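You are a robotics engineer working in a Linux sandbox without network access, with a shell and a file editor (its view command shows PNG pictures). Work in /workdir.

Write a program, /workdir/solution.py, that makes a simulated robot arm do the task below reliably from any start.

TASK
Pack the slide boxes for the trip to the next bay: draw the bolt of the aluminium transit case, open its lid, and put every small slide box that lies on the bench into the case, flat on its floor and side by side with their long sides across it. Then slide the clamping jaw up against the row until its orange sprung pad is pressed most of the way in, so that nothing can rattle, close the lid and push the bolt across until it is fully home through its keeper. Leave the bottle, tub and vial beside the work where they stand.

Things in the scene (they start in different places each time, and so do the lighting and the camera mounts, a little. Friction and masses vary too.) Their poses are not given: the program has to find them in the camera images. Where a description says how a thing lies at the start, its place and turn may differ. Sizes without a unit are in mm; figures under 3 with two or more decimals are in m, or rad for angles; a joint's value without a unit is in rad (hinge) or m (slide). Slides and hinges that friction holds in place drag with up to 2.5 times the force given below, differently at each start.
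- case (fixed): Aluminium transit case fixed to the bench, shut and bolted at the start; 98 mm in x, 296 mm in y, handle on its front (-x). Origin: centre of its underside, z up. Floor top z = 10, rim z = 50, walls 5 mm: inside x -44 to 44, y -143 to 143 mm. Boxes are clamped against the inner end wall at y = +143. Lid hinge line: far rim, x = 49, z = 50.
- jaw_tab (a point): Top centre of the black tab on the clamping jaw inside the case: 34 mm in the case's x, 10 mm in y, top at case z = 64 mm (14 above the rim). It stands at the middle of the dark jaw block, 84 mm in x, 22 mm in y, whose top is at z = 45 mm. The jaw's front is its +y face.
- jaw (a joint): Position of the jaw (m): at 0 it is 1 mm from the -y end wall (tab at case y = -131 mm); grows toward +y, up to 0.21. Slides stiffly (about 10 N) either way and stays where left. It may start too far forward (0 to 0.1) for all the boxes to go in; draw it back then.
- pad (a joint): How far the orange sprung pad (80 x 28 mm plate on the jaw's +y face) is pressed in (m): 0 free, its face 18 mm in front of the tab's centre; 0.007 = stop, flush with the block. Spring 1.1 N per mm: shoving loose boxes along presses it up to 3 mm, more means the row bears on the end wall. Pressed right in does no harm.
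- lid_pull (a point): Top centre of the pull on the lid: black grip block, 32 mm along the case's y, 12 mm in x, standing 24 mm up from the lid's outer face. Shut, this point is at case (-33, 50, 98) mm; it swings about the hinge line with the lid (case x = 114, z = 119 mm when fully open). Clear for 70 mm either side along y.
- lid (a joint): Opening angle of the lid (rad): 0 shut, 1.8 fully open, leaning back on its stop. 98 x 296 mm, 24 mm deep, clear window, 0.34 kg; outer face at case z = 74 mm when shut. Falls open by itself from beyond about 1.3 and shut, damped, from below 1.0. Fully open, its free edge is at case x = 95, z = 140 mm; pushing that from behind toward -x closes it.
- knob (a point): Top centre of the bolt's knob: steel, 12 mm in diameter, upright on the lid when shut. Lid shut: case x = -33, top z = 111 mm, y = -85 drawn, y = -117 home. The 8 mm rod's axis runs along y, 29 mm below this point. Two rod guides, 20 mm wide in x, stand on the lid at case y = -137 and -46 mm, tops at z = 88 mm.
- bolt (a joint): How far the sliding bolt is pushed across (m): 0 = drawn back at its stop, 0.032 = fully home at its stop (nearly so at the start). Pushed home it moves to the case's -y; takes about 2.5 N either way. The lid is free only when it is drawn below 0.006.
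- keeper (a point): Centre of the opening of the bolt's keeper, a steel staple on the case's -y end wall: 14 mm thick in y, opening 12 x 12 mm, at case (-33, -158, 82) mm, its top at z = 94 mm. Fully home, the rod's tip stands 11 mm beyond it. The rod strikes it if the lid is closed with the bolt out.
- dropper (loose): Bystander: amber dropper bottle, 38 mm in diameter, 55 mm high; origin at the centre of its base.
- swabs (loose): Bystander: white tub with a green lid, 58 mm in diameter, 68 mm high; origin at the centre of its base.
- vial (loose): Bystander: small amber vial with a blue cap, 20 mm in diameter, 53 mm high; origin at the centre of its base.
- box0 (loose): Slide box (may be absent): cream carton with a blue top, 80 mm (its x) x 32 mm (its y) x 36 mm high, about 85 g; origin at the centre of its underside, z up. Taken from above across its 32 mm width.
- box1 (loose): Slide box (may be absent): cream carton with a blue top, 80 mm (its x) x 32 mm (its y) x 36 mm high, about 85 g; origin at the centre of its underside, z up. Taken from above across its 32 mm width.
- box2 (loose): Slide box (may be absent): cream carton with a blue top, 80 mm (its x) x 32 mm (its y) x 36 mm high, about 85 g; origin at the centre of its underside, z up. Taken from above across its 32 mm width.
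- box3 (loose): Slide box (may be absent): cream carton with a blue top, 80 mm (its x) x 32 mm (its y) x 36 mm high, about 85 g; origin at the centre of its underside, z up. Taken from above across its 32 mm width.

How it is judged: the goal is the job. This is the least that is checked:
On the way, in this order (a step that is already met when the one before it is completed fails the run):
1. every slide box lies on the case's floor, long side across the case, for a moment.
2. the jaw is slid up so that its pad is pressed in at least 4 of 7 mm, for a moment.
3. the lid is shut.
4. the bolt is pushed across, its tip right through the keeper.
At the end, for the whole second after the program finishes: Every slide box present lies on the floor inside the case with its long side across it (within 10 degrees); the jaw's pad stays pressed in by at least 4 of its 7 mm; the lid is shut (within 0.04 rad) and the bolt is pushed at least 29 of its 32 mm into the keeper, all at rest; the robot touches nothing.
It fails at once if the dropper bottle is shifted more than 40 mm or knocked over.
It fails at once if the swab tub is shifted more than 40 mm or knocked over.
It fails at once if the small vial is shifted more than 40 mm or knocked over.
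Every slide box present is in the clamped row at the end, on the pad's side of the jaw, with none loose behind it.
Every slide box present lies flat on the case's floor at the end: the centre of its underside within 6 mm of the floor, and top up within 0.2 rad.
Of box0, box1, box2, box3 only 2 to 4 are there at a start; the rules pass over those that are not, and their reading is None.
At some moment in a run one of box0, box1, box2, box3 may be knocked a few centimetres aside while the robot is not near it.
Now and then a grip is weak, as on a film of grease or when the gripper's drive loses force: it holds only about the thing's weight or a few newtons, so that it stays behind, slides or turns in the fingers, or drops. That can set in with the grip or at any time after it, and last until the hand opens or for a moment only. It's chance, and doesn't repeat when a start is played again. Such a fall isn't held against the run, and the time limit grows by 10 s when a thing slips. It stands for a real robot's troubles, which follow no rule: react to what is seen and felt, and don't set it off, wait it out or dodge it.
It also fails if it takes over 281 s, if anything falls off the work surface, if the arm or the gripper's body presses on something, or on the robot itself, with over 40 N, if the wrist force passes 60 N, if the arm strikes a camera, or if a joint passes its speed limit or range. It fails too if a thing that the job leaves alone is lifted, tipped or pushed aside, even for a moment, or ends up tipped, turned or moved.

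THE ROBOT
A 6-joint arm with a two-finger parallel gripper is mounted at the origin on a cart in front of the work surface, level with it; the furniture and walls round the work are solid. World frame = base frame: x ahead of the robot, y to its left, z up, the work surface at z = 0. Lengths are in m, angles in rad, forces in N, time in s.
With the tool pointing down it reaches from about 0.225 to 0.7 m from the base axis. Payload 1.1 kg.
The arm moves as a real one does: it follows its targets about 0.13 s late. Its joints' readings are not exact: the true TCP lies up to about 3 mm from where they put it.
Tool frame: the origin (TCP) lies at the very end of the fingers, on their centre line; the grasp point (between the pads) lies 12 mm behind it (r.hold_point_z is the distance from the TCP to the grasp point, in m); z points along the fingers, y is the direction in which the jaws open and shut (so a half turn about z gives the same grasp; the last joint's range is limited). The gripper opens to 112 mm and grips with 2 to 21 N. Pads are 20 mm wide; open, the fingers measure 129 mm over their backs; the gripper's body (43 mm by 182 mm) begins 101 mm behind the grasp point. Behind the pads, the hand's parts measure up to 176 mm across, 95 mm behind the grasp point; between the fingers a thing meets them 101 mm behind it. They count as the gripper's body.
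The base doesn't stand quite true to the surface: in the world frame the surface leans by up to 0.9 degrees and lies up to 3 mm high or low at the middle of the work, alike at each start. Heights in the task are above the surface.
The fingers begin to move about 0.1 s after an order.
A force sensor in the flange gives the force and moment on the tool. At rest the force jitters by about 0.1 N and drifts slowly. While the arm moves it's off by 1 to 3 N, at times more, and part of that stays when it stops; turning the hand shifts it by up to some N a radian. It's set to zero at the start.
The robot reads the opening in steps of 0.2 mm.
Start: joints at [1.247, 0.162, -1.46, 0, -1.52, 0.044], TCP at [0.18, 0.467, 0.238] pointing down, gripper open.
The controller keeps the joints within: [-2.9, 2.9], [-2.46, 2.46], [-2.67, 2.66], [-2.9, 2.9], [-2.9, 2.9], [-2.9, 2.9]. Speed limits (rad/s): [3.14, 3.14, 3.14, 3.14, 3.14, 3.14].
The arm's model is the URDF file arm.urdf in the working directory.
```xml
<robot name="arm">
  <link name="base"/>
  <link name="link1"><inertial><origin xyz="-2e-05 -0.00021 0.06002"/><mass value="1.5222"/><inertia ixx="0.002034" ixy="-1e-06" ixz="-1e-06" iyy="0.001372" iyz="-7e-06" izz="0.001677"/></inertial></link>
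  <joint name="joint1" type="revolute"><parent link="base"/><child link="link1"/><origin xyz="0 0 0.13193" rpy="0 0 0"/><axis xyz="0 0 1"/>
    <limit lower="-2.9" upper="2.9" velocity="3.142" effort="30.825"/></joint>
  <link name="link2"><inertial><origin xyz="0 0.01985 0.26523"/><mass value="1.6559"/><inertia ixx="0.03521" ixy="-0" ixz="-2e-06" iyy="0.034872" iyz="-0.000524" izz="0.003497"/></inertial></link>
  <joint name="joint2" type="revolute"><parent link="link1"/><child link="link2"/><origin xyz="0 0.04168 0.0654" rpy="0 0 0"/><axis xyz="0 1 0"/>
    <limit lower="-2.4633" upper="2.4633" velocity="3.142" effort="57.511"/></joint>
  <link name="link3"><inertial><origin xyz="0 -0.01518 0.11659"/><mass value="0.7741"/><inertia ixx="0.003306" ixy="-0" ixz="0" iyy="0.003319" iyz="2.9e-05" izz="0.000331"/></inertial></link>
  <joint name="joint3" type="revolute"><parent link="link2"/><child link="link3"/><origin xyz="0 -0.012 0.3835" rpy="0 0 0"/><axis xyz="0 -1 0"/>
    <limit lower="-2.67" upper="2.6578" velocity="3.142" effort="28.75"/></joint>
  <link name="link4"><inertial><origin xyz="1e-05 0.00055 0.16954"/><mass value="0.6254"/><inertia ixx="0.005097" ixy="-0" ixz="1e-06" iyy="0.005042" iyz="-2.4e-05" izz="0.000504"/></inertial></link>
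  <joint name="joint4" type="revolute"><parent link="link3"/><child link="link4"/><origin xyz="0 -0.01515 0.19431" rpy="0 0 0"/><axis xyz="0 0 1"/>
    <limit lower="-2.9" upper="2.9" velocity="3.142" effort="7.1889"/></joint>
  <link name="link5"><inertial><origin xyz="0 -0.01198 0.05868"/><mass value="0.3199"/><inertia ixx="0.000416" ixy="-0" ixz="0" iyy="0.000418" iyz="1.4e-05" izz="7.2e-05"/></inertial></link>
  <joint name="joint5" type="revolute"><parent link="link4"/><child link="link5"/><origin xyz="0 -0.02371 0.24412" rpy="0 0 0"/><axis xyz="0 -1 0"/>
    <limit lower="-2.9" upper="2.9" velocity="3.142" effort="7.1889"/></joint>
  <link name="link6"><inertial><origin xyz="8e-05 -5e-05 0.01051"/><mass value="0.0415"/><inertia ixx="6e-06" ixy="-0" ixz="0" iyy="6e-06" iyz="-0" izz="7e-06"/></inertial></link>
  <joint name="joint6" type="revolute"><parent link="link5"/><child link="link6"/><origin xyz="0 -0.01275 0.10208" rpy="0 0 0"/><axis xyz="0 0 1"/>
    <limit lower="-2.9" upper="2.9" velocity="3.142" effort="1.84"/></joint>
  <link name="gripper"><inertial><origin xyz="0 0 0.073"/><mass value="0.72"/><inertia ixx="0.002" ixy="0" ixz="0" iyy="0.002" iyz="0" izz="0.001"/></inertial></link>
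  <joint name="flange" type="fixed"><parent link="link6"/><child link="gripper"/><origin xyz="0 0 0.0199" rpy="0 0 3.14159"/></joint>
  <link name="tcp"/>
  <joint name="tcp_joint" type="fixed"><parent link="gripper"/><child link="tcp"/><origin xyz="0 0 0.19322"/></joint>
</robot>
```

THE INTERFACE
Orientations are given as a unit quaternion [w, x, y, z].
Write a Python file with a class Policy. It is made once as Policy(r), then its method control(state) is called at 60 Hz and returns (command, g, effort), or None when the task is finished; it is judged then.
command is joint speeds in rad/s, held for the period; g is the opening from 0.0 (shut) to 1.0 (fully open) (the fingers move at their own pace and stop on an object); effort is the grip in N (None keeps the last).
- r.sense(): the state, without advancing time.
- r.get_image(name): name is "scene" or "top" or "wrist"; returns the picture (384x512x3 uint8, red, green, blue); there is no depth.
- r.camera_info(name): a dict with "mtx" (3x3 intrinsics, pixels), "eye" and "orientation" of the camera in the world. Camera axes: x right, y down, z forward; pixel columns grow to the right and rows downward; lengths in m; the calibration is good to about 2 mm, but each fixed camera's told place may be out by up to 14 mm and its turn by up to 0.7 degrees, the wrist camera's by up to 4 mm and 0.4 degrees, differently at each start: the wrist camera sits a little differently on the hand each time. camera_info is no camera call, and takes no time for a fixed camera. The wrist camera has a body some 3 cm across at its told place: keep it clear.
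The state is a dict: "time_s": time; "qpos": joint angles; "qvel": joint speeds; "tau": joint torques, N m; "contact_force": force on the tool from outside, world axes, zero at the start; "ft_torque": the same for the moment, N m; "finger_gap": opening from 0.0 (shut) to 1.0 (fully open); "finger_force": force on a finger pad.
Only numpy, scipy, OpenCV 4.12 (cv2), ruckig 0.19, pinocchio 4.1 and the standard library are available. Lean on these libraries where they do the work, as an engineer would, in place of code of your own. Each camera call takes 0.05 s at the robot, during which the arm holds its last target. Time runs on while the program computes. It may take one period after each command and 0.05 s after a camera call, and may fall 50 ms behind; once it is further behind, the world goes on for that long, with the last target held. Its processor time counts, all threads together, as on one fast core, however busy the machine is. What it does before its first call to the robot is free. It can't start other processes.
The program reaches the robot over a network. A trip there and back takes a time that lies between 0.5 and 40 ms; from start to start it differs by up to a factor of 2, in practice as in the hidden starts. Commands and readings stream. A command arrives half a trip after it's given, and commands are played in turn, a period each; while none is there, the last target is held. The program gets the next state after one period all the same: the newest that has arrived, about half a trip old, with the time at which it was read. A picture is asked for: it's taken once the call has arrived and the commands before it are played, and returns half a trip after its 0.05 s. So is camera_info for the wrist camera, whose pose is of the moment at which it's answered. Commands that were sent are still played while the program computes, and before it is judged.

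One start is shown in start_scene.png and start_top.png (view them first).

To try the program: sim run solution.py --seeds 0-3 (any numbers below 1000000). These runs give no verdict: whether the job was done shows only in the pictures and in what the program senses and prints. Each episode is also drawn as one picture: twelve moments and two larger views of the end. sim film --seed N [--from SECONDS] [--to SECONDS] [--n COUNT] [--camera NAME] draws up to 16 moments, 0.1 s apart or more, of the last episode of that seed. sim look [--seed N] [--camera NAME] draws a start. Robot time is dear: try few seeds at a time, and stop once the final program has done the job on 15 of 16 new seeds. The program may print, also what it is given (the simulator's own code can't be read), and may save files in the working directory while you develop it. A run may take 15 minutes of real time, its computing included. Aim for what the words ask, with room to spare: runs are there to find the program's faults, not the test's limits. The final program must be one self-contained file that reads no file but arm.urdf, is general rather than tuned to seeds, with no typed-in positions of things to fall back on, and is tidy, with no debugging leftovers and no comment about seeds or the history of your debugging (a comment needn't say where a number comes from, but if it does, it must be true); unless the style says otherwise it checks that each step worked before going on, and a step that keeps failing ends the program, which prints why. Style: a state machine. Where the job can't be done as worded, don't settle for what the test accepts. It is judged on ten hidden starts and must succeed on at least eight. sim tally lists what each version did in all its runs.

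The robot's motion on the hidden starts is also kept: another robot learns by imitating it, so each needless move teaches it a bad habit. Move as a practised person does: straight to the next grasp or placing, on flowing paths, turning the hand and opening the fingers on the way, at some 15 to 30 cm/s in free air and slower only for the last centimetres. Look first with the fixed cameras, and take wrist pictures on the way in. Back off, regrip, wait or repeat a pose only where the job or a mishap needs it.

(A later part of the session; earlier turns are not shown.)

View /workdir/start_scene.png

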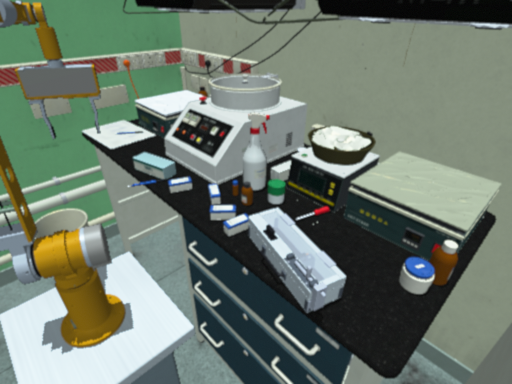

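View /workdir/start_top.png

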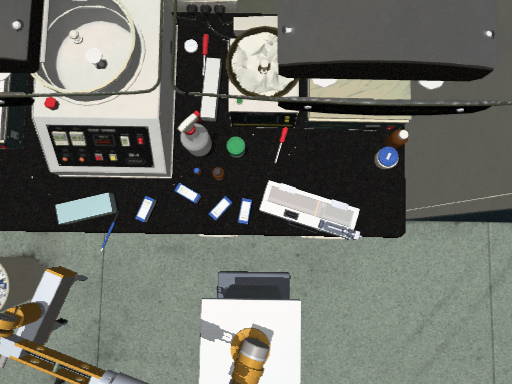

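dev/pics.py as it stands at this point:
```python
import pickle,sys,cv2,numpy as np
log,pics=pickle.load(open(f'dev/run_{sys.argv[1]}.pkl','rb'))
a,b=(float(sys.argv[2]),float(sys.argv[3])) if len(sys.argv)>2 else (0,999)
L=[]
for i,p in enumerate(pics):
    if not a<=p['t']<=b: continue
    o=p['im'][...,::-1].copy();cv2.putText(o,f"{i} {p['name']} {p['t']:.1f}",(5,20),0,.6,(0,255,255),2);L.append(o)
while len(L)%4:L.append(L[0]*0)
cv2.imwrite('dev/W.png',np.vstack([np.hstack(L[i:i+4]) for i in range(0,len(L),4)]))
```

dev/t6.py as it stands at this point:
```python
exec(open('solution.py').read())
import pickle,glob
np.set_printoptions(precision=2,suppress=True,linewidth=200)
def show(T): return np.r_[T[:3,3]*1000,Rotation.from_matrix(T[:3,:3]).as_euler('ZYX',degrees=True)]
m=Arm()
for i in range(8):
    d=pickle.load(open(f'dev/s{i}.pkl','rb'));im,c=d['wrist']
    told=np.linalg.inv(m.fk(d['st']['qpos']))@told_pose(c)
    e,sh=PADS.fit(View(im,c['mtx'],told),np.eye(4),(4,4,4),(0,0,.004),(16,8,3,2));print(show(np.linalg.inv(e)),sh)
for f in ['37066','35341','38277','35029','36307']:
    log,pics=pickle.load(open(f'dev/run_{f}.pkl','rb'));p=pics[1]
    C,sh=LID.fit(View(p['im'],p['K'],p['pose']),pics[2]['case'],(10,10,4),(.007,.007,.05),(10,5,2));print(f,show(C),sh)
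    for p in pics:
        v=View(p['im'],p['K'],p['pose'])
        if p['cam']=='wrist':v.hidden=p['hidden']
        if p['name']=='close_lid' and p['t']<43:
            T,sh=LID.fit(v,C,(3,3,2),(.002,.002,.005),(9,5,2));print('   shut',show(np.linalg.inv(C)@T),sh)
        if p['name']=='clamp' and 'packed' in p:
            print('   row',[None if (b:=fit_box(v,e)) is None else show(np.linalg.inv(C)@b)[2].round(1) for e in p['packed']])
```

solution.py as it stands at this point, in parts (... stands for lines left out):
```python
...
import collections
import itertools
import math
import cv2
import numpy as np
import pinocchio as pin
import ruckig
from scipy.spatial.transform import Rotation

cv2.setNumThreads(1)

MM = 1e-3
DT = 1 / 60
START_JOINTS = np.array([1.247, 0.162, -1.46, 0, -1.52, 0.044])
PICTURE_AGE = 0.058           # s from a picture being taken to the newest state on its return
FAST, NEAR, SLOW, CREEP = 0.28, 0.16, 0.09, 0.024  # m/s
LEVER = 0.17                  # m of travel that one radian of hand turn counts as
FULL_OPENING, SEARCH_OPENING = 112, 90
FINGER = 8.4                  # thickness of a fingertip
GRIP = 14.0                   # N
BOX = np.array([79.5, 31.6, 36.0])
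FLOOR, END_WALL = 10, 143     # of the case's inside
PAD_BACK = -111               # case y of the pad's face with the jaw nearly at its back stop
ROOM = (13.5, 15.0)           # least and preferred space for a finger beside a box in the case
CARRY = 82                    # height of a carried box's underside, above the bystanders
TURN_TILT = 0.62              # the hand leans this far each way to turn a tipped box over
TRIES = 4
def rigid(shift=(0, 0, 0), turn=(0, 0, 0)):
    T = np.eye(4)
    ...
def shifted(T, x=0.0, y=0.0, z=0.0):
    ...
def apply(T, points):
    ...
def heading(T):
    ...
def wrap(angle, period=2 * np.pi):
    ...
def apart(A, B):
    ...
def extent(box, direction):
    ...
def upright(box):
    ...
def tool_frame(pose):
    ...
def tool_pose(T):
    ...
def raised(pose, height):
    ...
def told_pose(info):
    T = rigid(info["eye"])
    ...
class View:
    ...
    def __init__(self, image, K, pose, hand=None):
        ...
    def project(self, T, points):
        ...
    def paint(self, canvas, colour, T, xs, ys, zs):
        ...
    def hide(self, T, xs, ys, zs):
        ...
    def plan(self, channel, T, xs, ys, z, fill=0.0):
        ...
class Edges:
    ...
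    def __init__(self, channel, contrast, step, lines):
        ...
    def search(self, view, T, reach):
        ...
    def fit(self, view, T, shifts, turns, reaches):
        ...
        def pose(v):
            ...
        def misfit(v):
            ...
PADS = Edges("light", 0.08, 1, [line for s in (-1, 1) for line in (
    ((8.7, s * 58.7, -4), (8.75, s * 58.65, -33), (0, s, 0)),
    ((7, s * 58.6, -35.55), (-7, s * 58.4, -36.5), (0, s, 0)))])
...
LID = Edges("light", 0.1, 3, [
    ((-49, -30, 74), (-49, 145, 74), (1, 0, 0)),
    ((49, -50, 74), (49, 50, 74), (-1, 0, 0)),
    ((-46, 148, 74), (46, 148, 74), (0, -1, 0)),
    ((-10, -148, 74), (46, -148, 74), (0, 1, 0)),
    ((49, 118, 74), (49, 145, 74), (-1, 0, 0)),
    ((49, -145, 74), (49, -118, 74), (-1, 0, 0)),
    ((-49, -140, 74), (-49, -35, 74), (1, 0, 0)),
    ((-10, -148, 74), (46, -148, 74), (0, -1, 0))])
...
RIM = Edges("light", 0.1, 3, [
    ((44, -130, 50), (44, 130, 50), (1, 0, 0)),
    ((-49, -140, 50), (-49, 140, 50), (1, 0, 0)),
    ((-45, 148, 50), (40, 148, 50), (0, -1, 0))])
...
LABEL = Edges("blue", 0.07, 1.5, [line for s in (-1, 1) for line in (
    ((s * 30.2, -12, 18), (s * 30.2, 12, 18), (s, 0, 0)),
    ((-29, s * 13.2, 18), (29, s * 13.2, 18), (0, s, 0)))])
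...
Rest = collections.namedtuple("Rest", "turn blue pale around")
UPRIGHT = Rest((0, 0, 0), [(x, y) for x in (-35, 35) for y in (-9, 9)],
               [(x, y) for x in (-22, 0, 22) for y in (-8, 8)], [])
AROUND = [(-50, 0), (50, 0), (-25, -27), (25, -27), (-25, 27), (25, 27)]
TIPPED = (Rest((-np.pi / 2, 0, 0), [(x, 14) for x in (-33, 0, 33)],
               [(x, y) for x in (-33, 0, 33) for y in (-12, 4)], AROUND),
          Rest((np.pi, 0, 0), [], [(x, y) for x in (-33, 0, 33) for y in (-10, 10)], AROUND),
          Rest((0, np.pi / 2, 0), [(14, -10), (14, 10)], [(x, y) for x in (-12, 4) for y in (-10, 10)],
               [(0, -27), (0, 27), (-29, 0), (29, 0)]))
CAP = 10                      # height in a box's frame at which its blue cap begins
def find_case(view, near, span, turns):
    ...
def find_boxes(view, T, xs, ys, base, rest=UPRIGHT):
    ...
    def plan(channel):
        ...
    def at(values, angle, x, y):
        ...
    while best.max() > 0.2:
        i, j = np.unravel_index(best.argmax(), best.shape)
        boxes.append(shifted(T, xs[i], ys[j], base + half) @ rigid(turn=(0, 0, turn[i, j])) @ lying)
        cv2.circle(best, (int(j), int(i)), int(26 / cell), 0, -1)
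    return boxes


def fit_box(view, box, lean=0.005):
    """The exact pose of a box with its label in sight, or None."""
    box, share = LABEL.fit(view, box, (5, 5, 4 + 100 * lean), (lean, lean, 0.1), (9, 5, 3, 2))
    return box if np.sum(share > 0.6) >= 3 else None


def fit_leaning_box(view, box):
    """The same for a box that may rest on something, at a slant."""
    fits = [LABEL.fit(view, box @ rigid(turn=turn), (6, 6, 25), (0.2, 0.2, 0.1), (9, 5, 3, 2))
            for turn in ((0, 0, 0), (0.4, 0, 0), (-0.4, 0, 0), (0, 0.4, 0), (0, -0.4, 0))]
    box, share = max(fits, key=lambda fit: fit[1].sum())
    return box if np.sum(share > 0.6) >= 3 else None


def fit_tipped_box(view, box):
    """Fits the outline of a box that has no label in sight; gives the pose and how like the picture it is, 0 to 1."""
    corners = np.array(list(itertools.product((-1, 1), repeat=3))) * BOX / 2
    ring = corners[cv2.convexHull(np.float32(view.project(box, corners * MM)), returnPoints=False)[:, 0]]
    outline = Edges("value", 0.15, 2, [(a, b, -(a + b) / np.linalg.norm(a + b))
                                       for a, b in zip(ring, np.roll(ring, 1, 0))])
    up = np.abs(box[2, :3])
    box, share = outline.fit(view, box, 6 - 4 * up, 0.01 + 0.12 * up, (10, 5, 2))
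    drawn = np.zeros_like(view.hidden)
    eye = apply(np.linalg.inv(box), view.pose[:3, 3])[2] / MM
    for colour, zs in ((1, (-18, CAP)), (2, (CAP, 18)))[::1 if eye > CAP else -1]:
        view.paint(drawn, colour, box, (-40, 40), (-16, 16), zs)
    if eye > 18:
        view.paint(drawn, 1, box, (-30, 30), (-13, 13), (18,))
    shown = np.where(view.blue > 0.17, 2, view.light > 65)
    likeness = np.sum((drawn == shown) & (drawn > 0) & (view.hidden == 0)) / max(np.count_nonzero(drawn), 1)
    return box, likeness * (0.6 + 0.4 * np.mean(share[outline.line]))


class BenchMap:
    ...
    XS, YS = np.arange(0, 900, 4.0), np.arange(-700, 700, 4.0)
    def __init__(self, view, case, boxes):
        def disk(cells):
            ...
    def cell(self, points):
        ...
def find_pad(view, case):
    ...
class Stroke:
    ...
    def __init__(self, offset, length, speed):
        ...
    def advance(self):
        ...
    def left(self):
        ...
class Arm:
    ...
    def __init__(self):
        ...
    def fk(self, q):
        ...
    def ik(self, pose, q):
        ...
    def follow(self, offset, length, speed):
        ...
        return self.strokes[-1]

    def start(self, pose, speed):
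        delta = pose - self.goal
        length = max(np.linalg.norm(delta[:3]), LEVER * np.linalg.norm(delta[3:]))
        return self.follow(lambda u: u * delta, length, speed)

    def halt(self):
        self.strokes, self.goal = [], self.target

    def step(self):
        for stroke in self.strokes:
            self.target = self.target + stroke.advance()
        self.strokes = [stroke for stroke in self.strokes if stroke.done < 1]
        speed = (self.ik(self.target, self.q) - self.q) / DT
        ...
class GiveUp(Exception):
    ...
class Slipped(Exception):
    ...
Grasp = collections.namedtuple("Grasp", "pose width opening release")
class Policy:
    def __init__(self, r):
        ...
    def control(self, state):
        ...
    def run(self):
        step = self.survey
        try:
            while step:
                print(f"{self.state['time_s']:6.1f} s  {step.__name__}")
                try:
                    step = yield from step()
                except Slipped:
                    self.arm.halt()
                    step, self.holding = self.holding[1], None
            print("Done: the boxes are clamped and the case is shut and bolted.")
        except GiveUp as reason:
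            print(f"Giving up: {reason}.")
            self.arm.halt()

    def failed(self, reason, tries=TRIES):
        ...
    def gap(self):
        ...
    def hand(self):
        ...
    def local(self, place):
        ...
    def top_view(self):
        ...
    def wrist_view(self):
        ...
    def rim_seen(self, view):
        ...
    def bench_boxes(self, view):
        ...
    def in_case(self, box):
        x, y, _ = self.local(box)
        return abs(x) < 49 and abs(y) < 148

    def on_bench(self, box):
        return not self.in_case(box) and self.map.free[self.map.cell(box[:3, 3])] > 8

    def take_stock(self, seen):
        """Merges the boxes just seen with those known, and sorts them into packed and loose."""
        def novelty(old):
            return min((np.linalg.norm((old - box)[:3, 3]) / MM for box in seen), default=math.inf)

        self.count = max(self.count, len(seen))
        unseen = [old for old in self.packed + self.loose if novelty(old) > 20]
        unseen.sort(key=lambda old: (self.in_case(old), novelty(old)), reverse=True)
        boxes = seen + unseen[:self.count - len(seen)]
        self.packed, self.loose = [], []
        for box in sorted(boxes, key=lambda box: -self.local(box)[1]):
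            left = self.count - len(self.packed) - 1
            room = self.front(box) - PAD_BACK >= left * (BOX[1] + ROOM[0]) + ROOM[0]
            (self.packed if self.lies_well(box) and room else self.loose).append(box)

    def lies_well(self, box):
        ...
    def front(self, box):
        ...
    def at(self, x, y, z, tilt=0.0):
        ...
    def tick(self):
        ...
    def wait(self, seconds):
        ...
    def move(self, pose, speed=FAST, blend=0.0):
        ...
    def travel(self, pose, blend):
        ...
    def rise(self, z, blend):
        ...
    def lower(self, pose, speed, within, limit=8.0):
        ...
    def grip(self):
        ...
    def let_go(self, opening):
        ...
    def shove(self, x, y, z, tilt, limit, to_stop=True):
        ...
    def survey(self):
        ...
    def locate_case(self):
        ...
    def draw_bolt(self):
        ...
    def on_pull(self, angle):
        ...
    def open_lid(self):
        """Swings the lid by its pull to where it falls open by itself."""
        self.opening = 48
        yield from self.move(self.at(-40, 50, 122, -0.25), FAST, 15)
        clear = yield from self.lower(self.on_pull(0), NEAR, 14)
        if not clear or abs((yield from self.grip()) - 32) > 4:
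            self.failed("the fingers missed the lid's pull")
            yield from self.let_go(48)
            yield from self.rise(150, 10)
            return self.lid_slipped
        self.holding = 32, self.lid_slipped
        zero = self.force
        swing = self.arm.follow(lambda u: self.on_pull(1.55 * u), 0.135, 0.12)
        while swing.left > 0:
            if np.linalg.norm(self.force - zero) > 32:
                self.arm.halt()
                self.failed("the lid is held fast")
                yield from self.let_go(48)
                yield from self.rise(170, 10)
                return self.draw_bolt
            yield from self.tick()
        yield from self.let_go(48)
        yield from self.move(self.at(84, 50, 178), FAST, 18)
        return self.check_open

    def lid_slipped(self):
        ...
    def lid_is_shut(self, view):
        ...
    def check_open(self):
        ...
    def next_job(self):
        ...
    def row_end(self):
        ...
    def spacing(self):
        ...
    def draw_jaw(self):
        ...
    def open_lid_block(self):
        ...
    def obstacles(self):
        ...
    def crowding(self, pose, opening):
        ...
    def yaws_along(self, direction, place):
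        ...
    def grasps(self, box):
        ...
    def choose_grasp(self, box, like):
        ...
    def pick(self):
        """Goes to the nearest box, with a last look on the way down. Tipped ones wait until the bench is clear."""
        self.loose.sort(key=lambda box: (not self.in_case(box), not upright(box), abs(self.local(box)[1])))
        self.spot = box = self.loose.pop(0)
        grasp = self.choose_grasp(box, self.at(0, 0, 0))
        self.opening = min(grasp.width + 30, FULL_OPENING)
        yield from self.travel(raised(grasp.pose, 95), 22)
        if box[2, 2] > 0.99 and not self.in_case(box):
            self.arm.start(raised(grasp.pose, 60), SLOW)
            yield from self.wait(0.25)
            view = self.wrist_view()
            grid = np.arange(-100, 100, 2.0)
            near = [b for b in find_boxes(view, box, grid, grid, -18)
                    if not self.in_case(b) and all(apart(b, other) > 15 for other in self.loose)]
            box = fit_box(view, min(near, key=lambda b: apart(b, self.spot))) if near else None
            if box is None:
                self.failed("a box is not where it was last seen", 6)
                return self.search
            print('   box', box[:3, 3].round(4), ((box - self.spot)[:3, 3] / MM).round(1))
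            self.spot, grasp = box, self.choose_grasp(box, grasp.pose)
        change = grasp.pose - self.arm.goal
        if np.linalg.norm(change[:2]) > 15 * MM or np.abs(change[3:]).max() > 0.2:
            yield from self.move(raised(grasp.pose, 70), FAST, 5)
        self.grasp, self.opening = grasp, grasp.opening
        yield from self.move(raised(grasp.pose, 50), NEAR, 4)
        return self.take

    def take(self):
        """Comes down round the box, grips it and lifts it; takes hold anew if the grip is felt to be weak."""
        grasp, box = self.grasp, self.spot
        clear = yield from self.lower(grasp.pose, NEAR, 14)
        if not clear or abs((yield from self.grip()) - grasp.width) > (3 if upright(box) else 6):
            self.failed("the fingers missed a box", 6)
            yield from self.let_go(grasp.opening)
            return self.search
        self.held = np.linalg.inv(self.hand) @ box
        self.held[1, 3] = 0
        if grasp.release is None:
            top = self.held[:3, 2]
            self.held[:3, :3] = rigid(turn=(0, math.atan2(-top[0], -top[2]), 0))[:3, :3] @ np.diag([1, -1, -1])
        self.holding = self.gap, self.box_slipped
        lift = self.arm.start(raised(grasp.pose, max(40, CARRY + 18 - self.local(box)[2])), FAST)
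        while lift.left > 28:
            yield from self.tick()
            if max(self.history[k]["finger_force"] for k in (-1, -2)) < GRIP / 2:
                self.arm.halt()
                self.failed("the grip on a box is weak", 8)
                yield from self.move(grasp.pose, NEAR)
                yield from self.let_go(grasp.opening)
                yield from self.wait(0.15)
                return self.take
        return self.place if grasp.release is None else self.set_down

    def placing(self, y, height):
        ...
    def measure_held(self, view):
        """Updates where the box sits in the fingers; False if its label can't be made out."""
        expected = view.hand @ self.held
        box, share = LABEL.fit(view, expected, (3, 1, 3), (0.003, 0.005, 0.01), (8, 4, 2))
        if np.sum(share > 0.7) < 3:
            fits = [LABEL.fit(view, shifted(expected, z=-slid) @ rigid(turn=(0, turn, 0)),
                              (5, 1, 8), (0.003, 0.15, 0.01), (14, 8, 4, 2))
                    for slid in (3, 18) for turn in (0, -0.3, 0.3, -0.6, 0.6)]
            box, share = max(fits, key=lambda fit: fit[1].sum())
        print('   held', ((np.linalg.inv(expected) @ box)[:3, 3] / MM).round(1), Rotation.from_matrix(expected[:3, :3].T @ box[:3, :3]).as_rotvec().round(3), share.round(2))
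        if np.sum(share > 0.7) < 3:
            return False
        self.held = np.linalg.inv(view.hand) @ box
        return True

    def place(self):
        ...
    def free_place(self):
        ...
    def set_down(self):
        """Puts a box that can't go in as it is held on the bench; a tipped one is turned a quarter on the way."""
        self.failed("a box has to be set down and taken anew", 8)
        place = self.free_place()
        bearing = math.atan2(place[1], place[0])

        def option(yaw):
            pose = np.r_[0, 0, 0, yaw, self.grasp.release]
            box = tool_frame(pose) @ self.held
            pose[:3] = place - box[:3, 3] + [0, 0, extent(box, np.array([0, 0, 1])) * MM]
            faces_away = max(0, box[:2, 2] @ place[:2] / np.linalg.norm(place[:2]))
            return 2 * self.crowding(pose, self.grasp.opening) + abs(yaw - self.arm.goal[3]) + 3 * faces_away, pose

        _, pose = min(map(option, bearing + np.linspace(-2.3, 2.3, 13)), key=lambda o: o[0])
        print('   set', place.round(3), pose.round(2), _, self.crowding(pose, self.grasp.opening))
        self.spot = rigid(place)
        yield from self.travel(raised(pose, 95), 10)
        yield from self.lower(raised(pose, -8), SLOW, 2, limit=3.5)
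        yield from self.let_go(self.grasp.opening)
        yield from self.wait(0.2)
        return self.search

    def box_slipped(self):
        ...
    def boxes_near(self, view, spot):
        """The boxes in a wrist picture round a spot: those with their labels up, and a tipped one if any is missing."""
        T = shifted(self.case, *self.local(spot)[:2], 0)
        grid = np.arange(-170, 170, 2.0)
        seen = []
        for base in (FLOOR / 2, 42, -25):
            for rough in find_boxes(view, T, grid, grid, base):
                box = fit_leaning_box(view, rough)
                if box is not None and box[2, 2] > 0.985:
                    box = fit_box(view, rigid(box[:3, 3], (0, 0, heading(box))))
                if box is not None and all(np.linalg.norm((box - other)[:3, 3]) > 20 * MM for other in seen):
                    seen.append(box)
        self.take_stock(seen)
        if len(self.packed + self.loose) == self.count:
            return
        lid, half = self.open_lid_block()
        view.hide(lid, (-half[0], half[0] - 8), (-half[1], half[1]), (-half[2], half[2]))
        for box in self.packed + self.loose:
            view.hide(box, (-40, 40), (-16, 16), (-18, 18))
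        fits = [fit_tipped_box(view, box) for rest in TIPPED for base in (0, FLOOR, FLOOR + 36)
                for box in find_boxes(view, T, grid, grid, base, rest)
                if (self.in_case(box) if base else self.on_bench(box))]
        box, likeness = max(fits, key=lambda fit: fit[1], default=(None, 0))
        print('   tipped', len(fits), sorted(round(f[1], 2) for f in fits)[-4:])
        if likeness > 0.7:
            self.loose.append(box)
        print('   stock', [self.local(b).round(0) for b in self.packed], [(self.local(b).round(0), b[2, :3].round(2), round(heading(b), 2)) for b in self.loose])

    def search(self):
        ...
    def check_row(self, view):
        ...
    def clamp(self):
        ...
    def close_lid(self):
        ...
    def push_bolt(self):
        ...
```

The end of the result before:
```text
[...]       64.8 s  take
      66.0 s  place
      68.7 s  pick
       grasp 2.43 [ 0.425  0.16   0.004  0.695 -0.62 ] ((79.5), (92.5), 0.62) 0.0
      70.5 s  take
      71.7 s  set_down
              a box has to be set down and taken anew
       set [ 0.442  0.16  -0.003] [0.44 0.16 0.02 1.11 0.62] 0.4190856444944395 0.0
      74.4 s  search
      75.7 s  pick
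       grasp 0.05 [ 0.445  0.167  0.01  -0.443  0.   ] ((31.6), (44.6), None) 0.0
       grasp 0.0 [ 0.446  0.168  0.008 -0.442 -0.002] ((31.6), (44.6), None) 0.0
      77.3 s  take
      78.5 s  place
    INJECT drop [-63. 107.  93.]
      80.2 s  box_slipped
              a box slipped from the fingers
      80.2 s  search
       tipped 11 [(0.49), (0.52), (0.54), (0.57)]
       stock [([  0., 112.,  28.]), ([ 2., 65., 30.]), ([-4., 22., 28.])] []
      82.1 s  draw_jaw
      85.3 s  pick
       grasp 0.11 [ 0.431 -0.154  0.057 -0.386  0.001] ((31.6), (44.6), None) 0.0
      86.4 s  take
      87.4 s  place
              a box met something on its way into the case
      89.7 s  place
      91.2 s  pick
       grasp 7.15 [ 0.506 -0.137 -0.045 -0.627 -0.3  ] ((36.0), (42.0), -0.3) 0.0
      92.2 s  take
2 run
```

```bash
cd /workdir; python3 dev/pics.py 37066 90.5 105; cp dev/W.png dev/A.png; python3 dev/pics.py 36307 23.9 28;  cp dev/W.png dev/B.png; python3 dev/pics.py 36307 80 105; python3 -c "
import cv2,numpy as np;cv2.imwrite('dev/W.png',np.vstack([cv2.imread(f'dev/{x}.png') for x in 'ABW']))"; grep -n -A22 "91.0 s  search" dev/out.txt | cut -c1-150; tail -22 dev/out.txt | cut -c1-150
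```

View /workdir/dev/W.png

```text
143:      91.0 s  search
144-      91.7 s  draw_jaw
145-       shove 2.9 13.3
146-       pad ((-117.0), 9.0) -108.46782484440968
147-      94.5 s  pick
148-       grasp 0.06 [ 0.435 -0.146  0.057 -0.226  0.002] ((31.6), (44.6), None) 0.0
149-      95.5 s  take
150-      96.5 s  place
151-       held [1.1 0.1 2. ] [ 0.     0.002 -0.001] [1.   0.67 1.   1.  ]
152-       rim [-0.5  0.   0.3] [1. 1. 0.]
153-      98.7 s  pick
154-       grasp 1.81 [ 0.464 -0.124  0.018 -0.199 -0.081] ((31.6), (37.6), None) 0.9
155-      99.5 s  take
156-     100.6 s  place
157-       held [2.6 1.1 0.5] [ 0.    -0.136 -0.052] [0.67 0.73 1.   0.44]
158-              a box has turned in the fingers
159-     101.9 s  set_down
160-    Giving up: a box has to be set down and taken anew (8 times).
161-    tag 37066
162-seed 2: stopped at 92.26 s: the force at the wrist passed 60 N (92.26 s, 1.48 s of it while the program computed)
163-  peaks (forces smoothed over 0.04 s; joint_speed as a share of its limit): {'wrist_N': 61.96, 'joint_speed': 0.79}
164-  printed:
165-       0.0 s  survey
      80.2 s  search
       tipped 11 [(0.49), (0.52), (0.54), (0.57)]
       stock [([  0., 112.,  28.]), ([ 2., 65., 30.]), ([-4., 22., 28.])] []
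      82.1 s  draw_jaw
       shove 2.2 12.8
       pad ((-114.0), 8.0) -105.47859272720453
      85.3 s  pick
       grasp 0.11 [ 0.431 -0.154  0.057 -0.386  0.001] ((31.6), (44.6), None) 0.0
      86.4 s  take
      87.4 s  place
       held [1.5 0.  4.3] [-0.     0.001 -0.   ] [1.   0.   0.94 1.  ]
       rim [-0.3 -0.4 -0. ] [1.   1.   0.62]
              a box met something on its way into the case
      89.7 s  place
       held [-2.5 -0.1 -4.2] [ 0.     0.001 -0.001] [1. 1. 1. 1.]
       rim [-0.  -0.  -0.2] [1.   0.98 0.  ]
      91.2 s  pick
       grasp 7.15 [ 0.506 -0.137 -0.045 -0.627 -0.3  ] ((36.0), (42.0), -0.3) 0.0
      92.2 s  take
seed 2 drawn, picture: /workdir/pics/film_26_2.png
seed 132 drawn, picture: /workdir/pics/film_26_132.png
2 run
```

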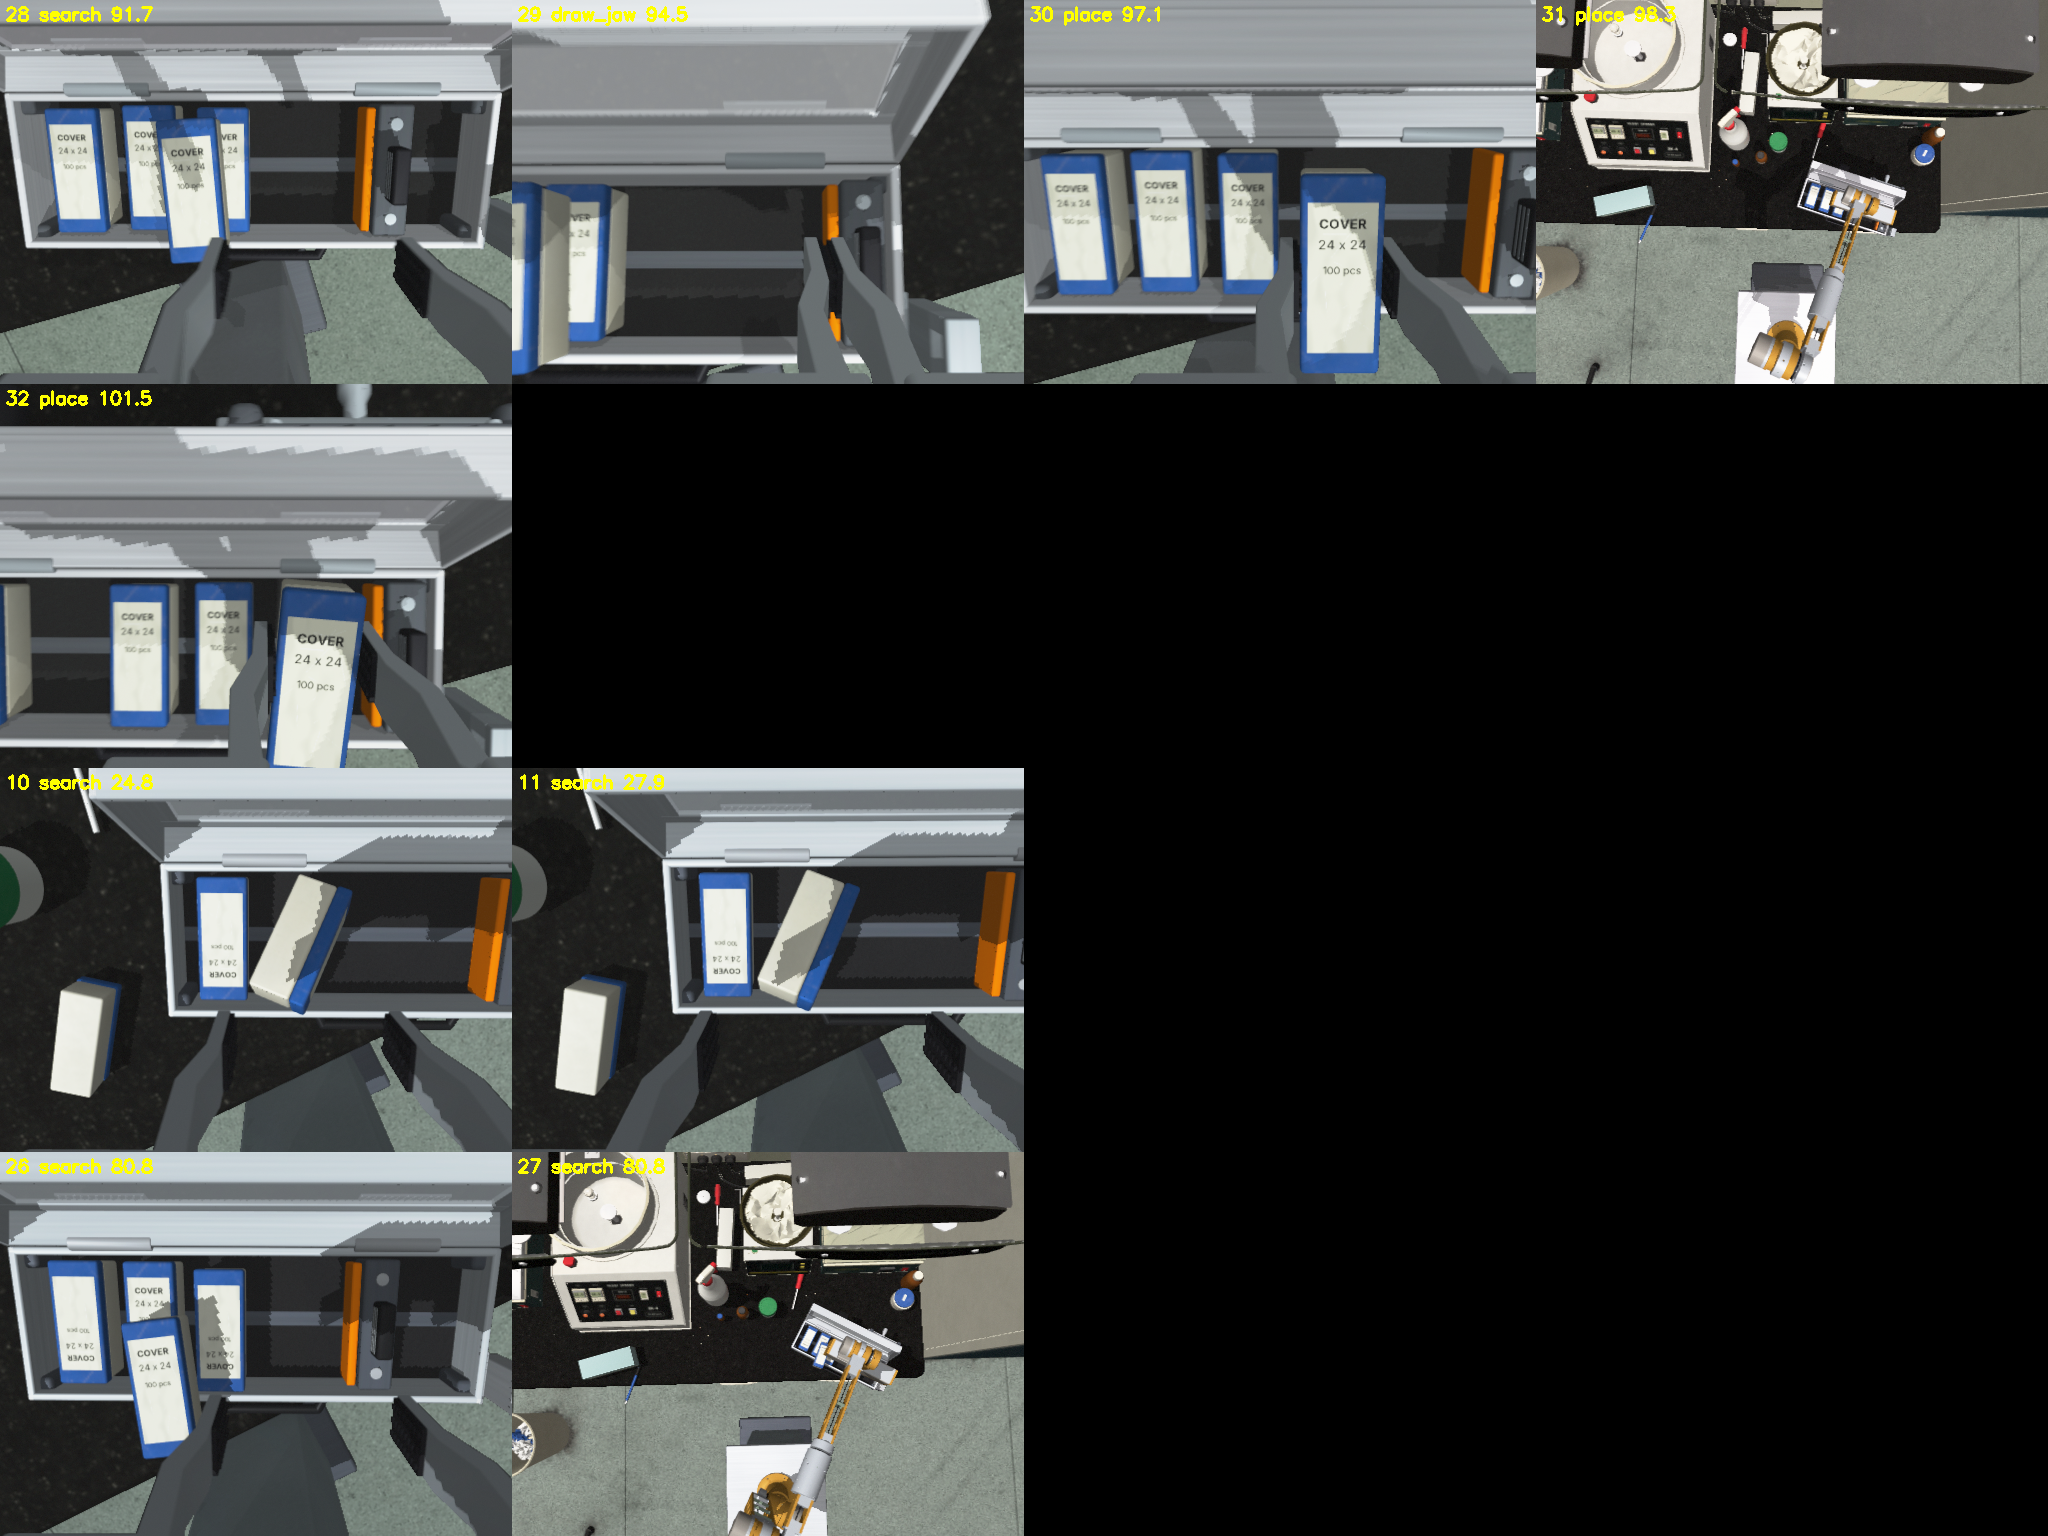

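```bash
cd /workdir; cat > dev/edit6.py <<'E'
exec(open('dev/ed.py').read())
between('def fit_box(','def fit_tipped_box','''def fit_box(view, box):
    """The exact pose of a level box with its label in sight, or None."""
    box, share = LABEL.fit(view, box, (5, 5, 4), (0.005, 0.005, 0.1), (9, 5, 3, 2))
    return box if np.sum(share > 0.6) >= 3 else None


def fit_leaning_box(view, box):
    """The same for a box that may rest on something at a slant. Its whole label must show."""
    fits = [LABEL.fit(view, box @ rigid(turn=turn), (6, 6, 25), (0.2, 0.2, 0.1), (9, 5, 3, 2))
            for turn in ((0, 0, 0), (0.4, 0, 0), (-0.4, 0, 0), (0, 0.4, 0), (0, -0.4, 0))]
    box, share = max(fits, key=lambda fit: fit[1].sum())
    if share.min() < 0.75:
        return None
    return fit_box(view, rigid(box[:3, 3], (0, 0, heading(box)))) if box[2, 2] > 0.985 else box


def slants(box):
    """A box as it is, and with either end propped up."""
    across = np.array([-box[1, 0], box[0, 0], 0])
    propped = [rigid(box[:3, 3] + [0, 0, 13 * MM], 0.36 * way * across) @ rigid(-box[:3, 3]) @ box for way in (-1, 1)]
    return [box] + (propped if across.any() and abs(box[2, 0]) < 0.5 else [])


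''')
rep('propped if across.any() and abs','propped if abs')
rep('''box, share = outline.fit(view, box, 6 - 4 * up, 0.01 + 0.12 * up, (10, 5, 2))''','''loose = 0.5 if up.max() > 0.99 else 3.0
    box, share = outline.fit(view, box, loose + 6 * (1 - up), 0.02 * loose + 0.12 * up, (10, 5, 2))''')
between('''                if box is not None and box[2, 2] > 0.985:''','''                    seen.append(box)''','''                if (box is not None and self.local(box)[2] > 5
                        and all(np.linalg.norm((box - other)[:3, 3]) > 20 * MM for other in seen)):
''')
rep('''        fits = [fit_tipped_box(view, box) for rest in TIPPED for base in (0, FLOOR, FLOOR + 36)
                for box in find_boxes(view, T, grid, grid, base, rest)
                if (self.in_case(box) if base else self.on_bench(box))]
''','''        rough = [box for rest in TIPPED for base in (0, FLOOR, FLOOR + 36)
                 for box in find_boxes(view, T, grid, grid, base, rest)
                 if (self.in_case(box) if base else self.on_bench(box))]
        fits = [fit_tipped_box(view, slanted) for box in rough for slanted in slants(box)]
''')
rep('''        if likeness > 0.7:''','''        if likeness > 0.72:''')
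rep('''    def halt(self):
        self.strokes, self.goal = [], self.target
''','''    def halt(self, height=None):
        """Stops where the target is, or recoils to the given height."""
        if height is not None:
            self.target = np.r_[self.target[:2], height, self.target[3:]]
        self.strokes, self.goal = [], self.target
''')
rep('''                self.arm.halt()
                return False''','''                self.arm.halt(self.hand[2, 3])
                return False''')
rep('''        clear = yield from self.lower(grasp.pose, NEAR, 14)
''','''        clear = yield from self.lower(grasp.pose, 0.13 if self.in_plain_view(box) else 0.06, 11)
''')
rep('''        self.opening = min(grasp.width + 30, FULL_OPENING)
''','''        self.opening = grasp.opening + (17 if self.in_plain_view(box) else 0)
''')
rep('''        if box[2, 2] > 0.99 and not self.in_case(box):''','''        if self.in_plain_view(box):''')
rep('''    def take_stock(''','''    def in_plain_view(self, box):
        return box[2, 2] > 0.99 and not self.in_case(box)

    def take_stock(''')
s=s.replace('in_plain_view','stands_free')
rep('''(5, 1, 8), (0.003, 0.15, 0.01)''','''(5, 2, 8), (0.01, 0.15, 0.04)''')
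rep('taken anew", 8)','taken anew", 10)')
rep('''clear = yield from self.lower(self.on_pull(0), NEAR, 14)''','''clear = yield from self.lower(self.on_pull(0), DOWN, 11)''')
rep('0.13 if self.stands_free(box) else 0.06','DOWN if self.stands_free(box) else DOWN / 2')
rep('FAST, NEAR, SLOW, CREEP = 0.28, 0.16, 0.09, 0.024  # m/s','FAST, NEAR, DOWN, SLOW, CREEP = 0.28, 0.16, 0.12, 0.09, 0.024  # m/s')
rep('''        self.opening = grasp.opening + (17 if self.stands_free(box) else 0)''','''        self.opening = min(grasp.opening + (17 if self.stands_free(box) else 0), FULL_OPENING)''')
save()
E
python3 dev/edit6.py; cat > dev/t7.py <<'E'
exec(open('solution.py').read())
import pickle,time,sys
np.set_printoptions(precision=2,suppress=True,linewidth=200)
for f in sys.argv[1:]:
    log,pics=pickle.load(open(f'dev/run_{f}.pkl','rb'))
    for i,p in enumerate(pics):
        if p['name']!='search' or p['cam']!='wrist':continue
        P=Policy(None);P.case=p['case'];P.packed=list(p['packed']);P.loose=list(p['loose']);P.pad=p['pad'];P.count=p['count']
        P.map=BenchMap.__new__(BenchMap);P.map.__dict__=p['map']
        v=View(p['im'],p['K'],p['pose'],p['shot']);v.hidden=p['hidden'].copy();t=time.time();print(f,i,round(p['t'],1))
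        P.boxes_near(v,shifted(p['shot'],40));print('      ->',round(time.time()-t,2),[P.local(b).round() for b in P.packed],[(P.local(b).round(),b[2,:3].round(2)) for b in P.loose[-2:]])
E
python3 dev/t7.py 37066 36307 | grep -v stock | sed 's/np.float64//g; s/array//g'
```

```text
37066 5 13.9
   tipped 21 [(0.71), (0.83), (0.83), (0.84)]
      -> 0.14 [] [(([-86., 290.,  19.]), ([0., 0., 1.])), (([-7., 83., 37.]), ([ 0.22,  0.1 , -0.97]))]
37066 6 19.6
   tipped 12 [(0.65), (0.75), (0.8), (0.81)]
      -> 0.11 [] [(([-86., 290.,  19.]), ([0., 0., 1.])), (([ 14., 234.,  15.]), ([ 0.55,  0.07, -0.83]))]
37066 12 30.5
   tipped 45 [(0.7), (0.79), (0.8), (0.81)]
      -> 0.24 [([ -1., 112.,  28.])] [(([ 16., 233.,  11.]), ([ 0.  ,  0.04, -1.  ])), (([-6., 37., 46.]), ([-0.23, -0.96,  0.16]))]
37066 13 36.6
   tipped 8 [(0.62), (0.78), (0.82), (0.82)]
      -> 0.1 [([ -1., 112.,  28.])] [(([ 16., 233.,  11.]), ([ 0.  ,  0.04, -1.  ])), (([-84., 318.,  13.]), ([-0.5 , -0.86,  0.08]))]
37066 17 49.4
   tipped 6 [(0.42), (0.72), (0.73), (0.93)]
      -> 0.1 [([ -0., 112.,  28.]), ([ 0., 66., 28.])] [(([-80., 319.,  12.]), ([-0.01, -1.  ,  0.  ])), (([-119.,  444.,    6.]), ([ 0.11,  0.05, -0.99]))]
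37066 18 56.1
      -> 0.05 [([ -0., 112.,  28.]), ([ 0., 66., 28.])] [(([-118.,  444.,    9.]), ([ 0.  ,  0.04, -1.  ])), (([-81., 326.,  17.]), ([0., 0., 1.]))]
37066 20 60.5
   tipped 17 [(0.58), (0.75), (0.79), (0.81)]
      -> 0.19 [([  0., 112.,  27.]), ([ 2., 65., 28.])] [(([-118.,  444.,    9.]), ([ 0.  ,  0.04, -1.  ])), (([-34., 231.,  31.]), ([-0.1 , -0.98,  0.15]))]
37066 21 67.3
      -> 0.05 [([  0., 112.,  27.]), ([ 2., 65., 28.])] [(([-118.,  444.,    9.]), ([ 0.  ,  0.04, -1.  ])), (([-40., 249.,  21.]), ([-0., -0.,  1.]))]
37066 25 80.1
   tipped 8 [(0.57), (0.77), (0.79), (0.89)]
      -> 0.11 [([  0., 112.,  28.]), ([ 2., 65., 29.]), ([ 0., 19., 28.])] [(([-111.,  414.,   10.]), ([-0.09, -1.  ,  0.01]))]
37066 26 86.4
      -> 0.05 [([  0., 112.,  28.]), ([ 2., 65., 29.]), ([ 0., 19., 28.])] [(([-112.,  412.,   16.]), ([0., 0., 1.]))]
37066 28 91.7
      -> 0.12 [([ -1., 113.,  28.]), ([ 2., 65., 29.]), ([ 0., 19., 28.])] [(([-6., 33., 67.]), ([-0., -0.,  1.]))]
36307 4 13.6
   tipped 15 [(0.57), (0.64), (0.73), (0.77)]
      -> 0.12 [] [(([-135.,  345.,   19.]), ([0., 0., 1.])), (([-73., 216.,  27.]), ([-0.33,  0.1 , -0.94]))]
36307 10 24.8
   tipped 32 [(0.68), (0.7), (0.74), (0.79)]
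      -> 0.22 [([  0., 112.,  28.])] [(([-78., 219.,  12.]), ([-0.  ,  0.01, -1.  ])), (([-1., 69., 37.]), ([ 0.28, -0.23, -0.93]))]
36307 11 27.9
   tipped 38 [(0.72), (0.73), (0.78), (0.83)]
      -> 0.23 [([  0., 112.,  27.])] [(([-78., 219.,  12.]), ([-0.  ,  0.01, -1.  ])), (([-4., 63., 46.]), ([ 0.34, -0.94,  0.07]))]
36307 12 33.8
   tipped 20 [(0.67), (0.82), (0.85), (0.88)]
      -> 0.14 [([  0., 112.,  27.])] [(([-78., 219.,  12.]), ([-0.  ,  0.01, -1.  ])), (([-186.,  323.,   12.]), ([ 0.17, -0.99,  0.01]))]
36307 16 45.1
   tipped 6 [(0.69), (0.87), (0.87), (0.89)]
      -> 0.1 [([  1., 112.,  28.]), ([ 0., 65., 28.])] [(([-186.,  323.,   12.]), ([-0., -1.,  0.])), (([-82., 256.,   8.]), ([-0.18, -0.01, -0.98]))]
36307 17 52.0
   tipped 14 [(0.69), (0.81), (0.83), (0.87)]
      -> 0.12 [([  1., 112.,  28.]), ([ 0., 65., 28.])] [(([-186.,  323.,   12.]), ([-0., -1.,  0.])), (([-82., 264.,  22.]), ([-0.1 , -0.99,  0.06]))]
36307 18 59.8
      -> 0.05 [([  1., 112.,  28.]), ([ 0., 65., 28.])] [(([-186.,  323.,   12.]), ([-0., -1.,  0.])), (([-85., 265.,  22.]), ([0., 0., 1.]))]
36307 20 63.8
      -> 0.1 [([  2., 112.,  29.]), ([ 0., 65., 28.])] [(([-186.,  323.,   12.]), ([-0., -1.,  0.])), (([-73., 268.,  17.]), ([-0., -0.,  1.]))]
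36307 24 75.7
      -> 0.05 [([  3., 112.,  29.]), ([ 2., 65., 30.]), ([ 0., 19., 28.])] [(([-169.,  342.,   22.]), ([-0., -0.,  1.]))]
36307 26 80.8
   tipped 30 [(0.55), (0.55), (0.57), (0.58)]
      -> 0.26 [([  0., 112.,  28.]), ([ 2., 65., 30.]), ([-4., 22., 28.])] []
```

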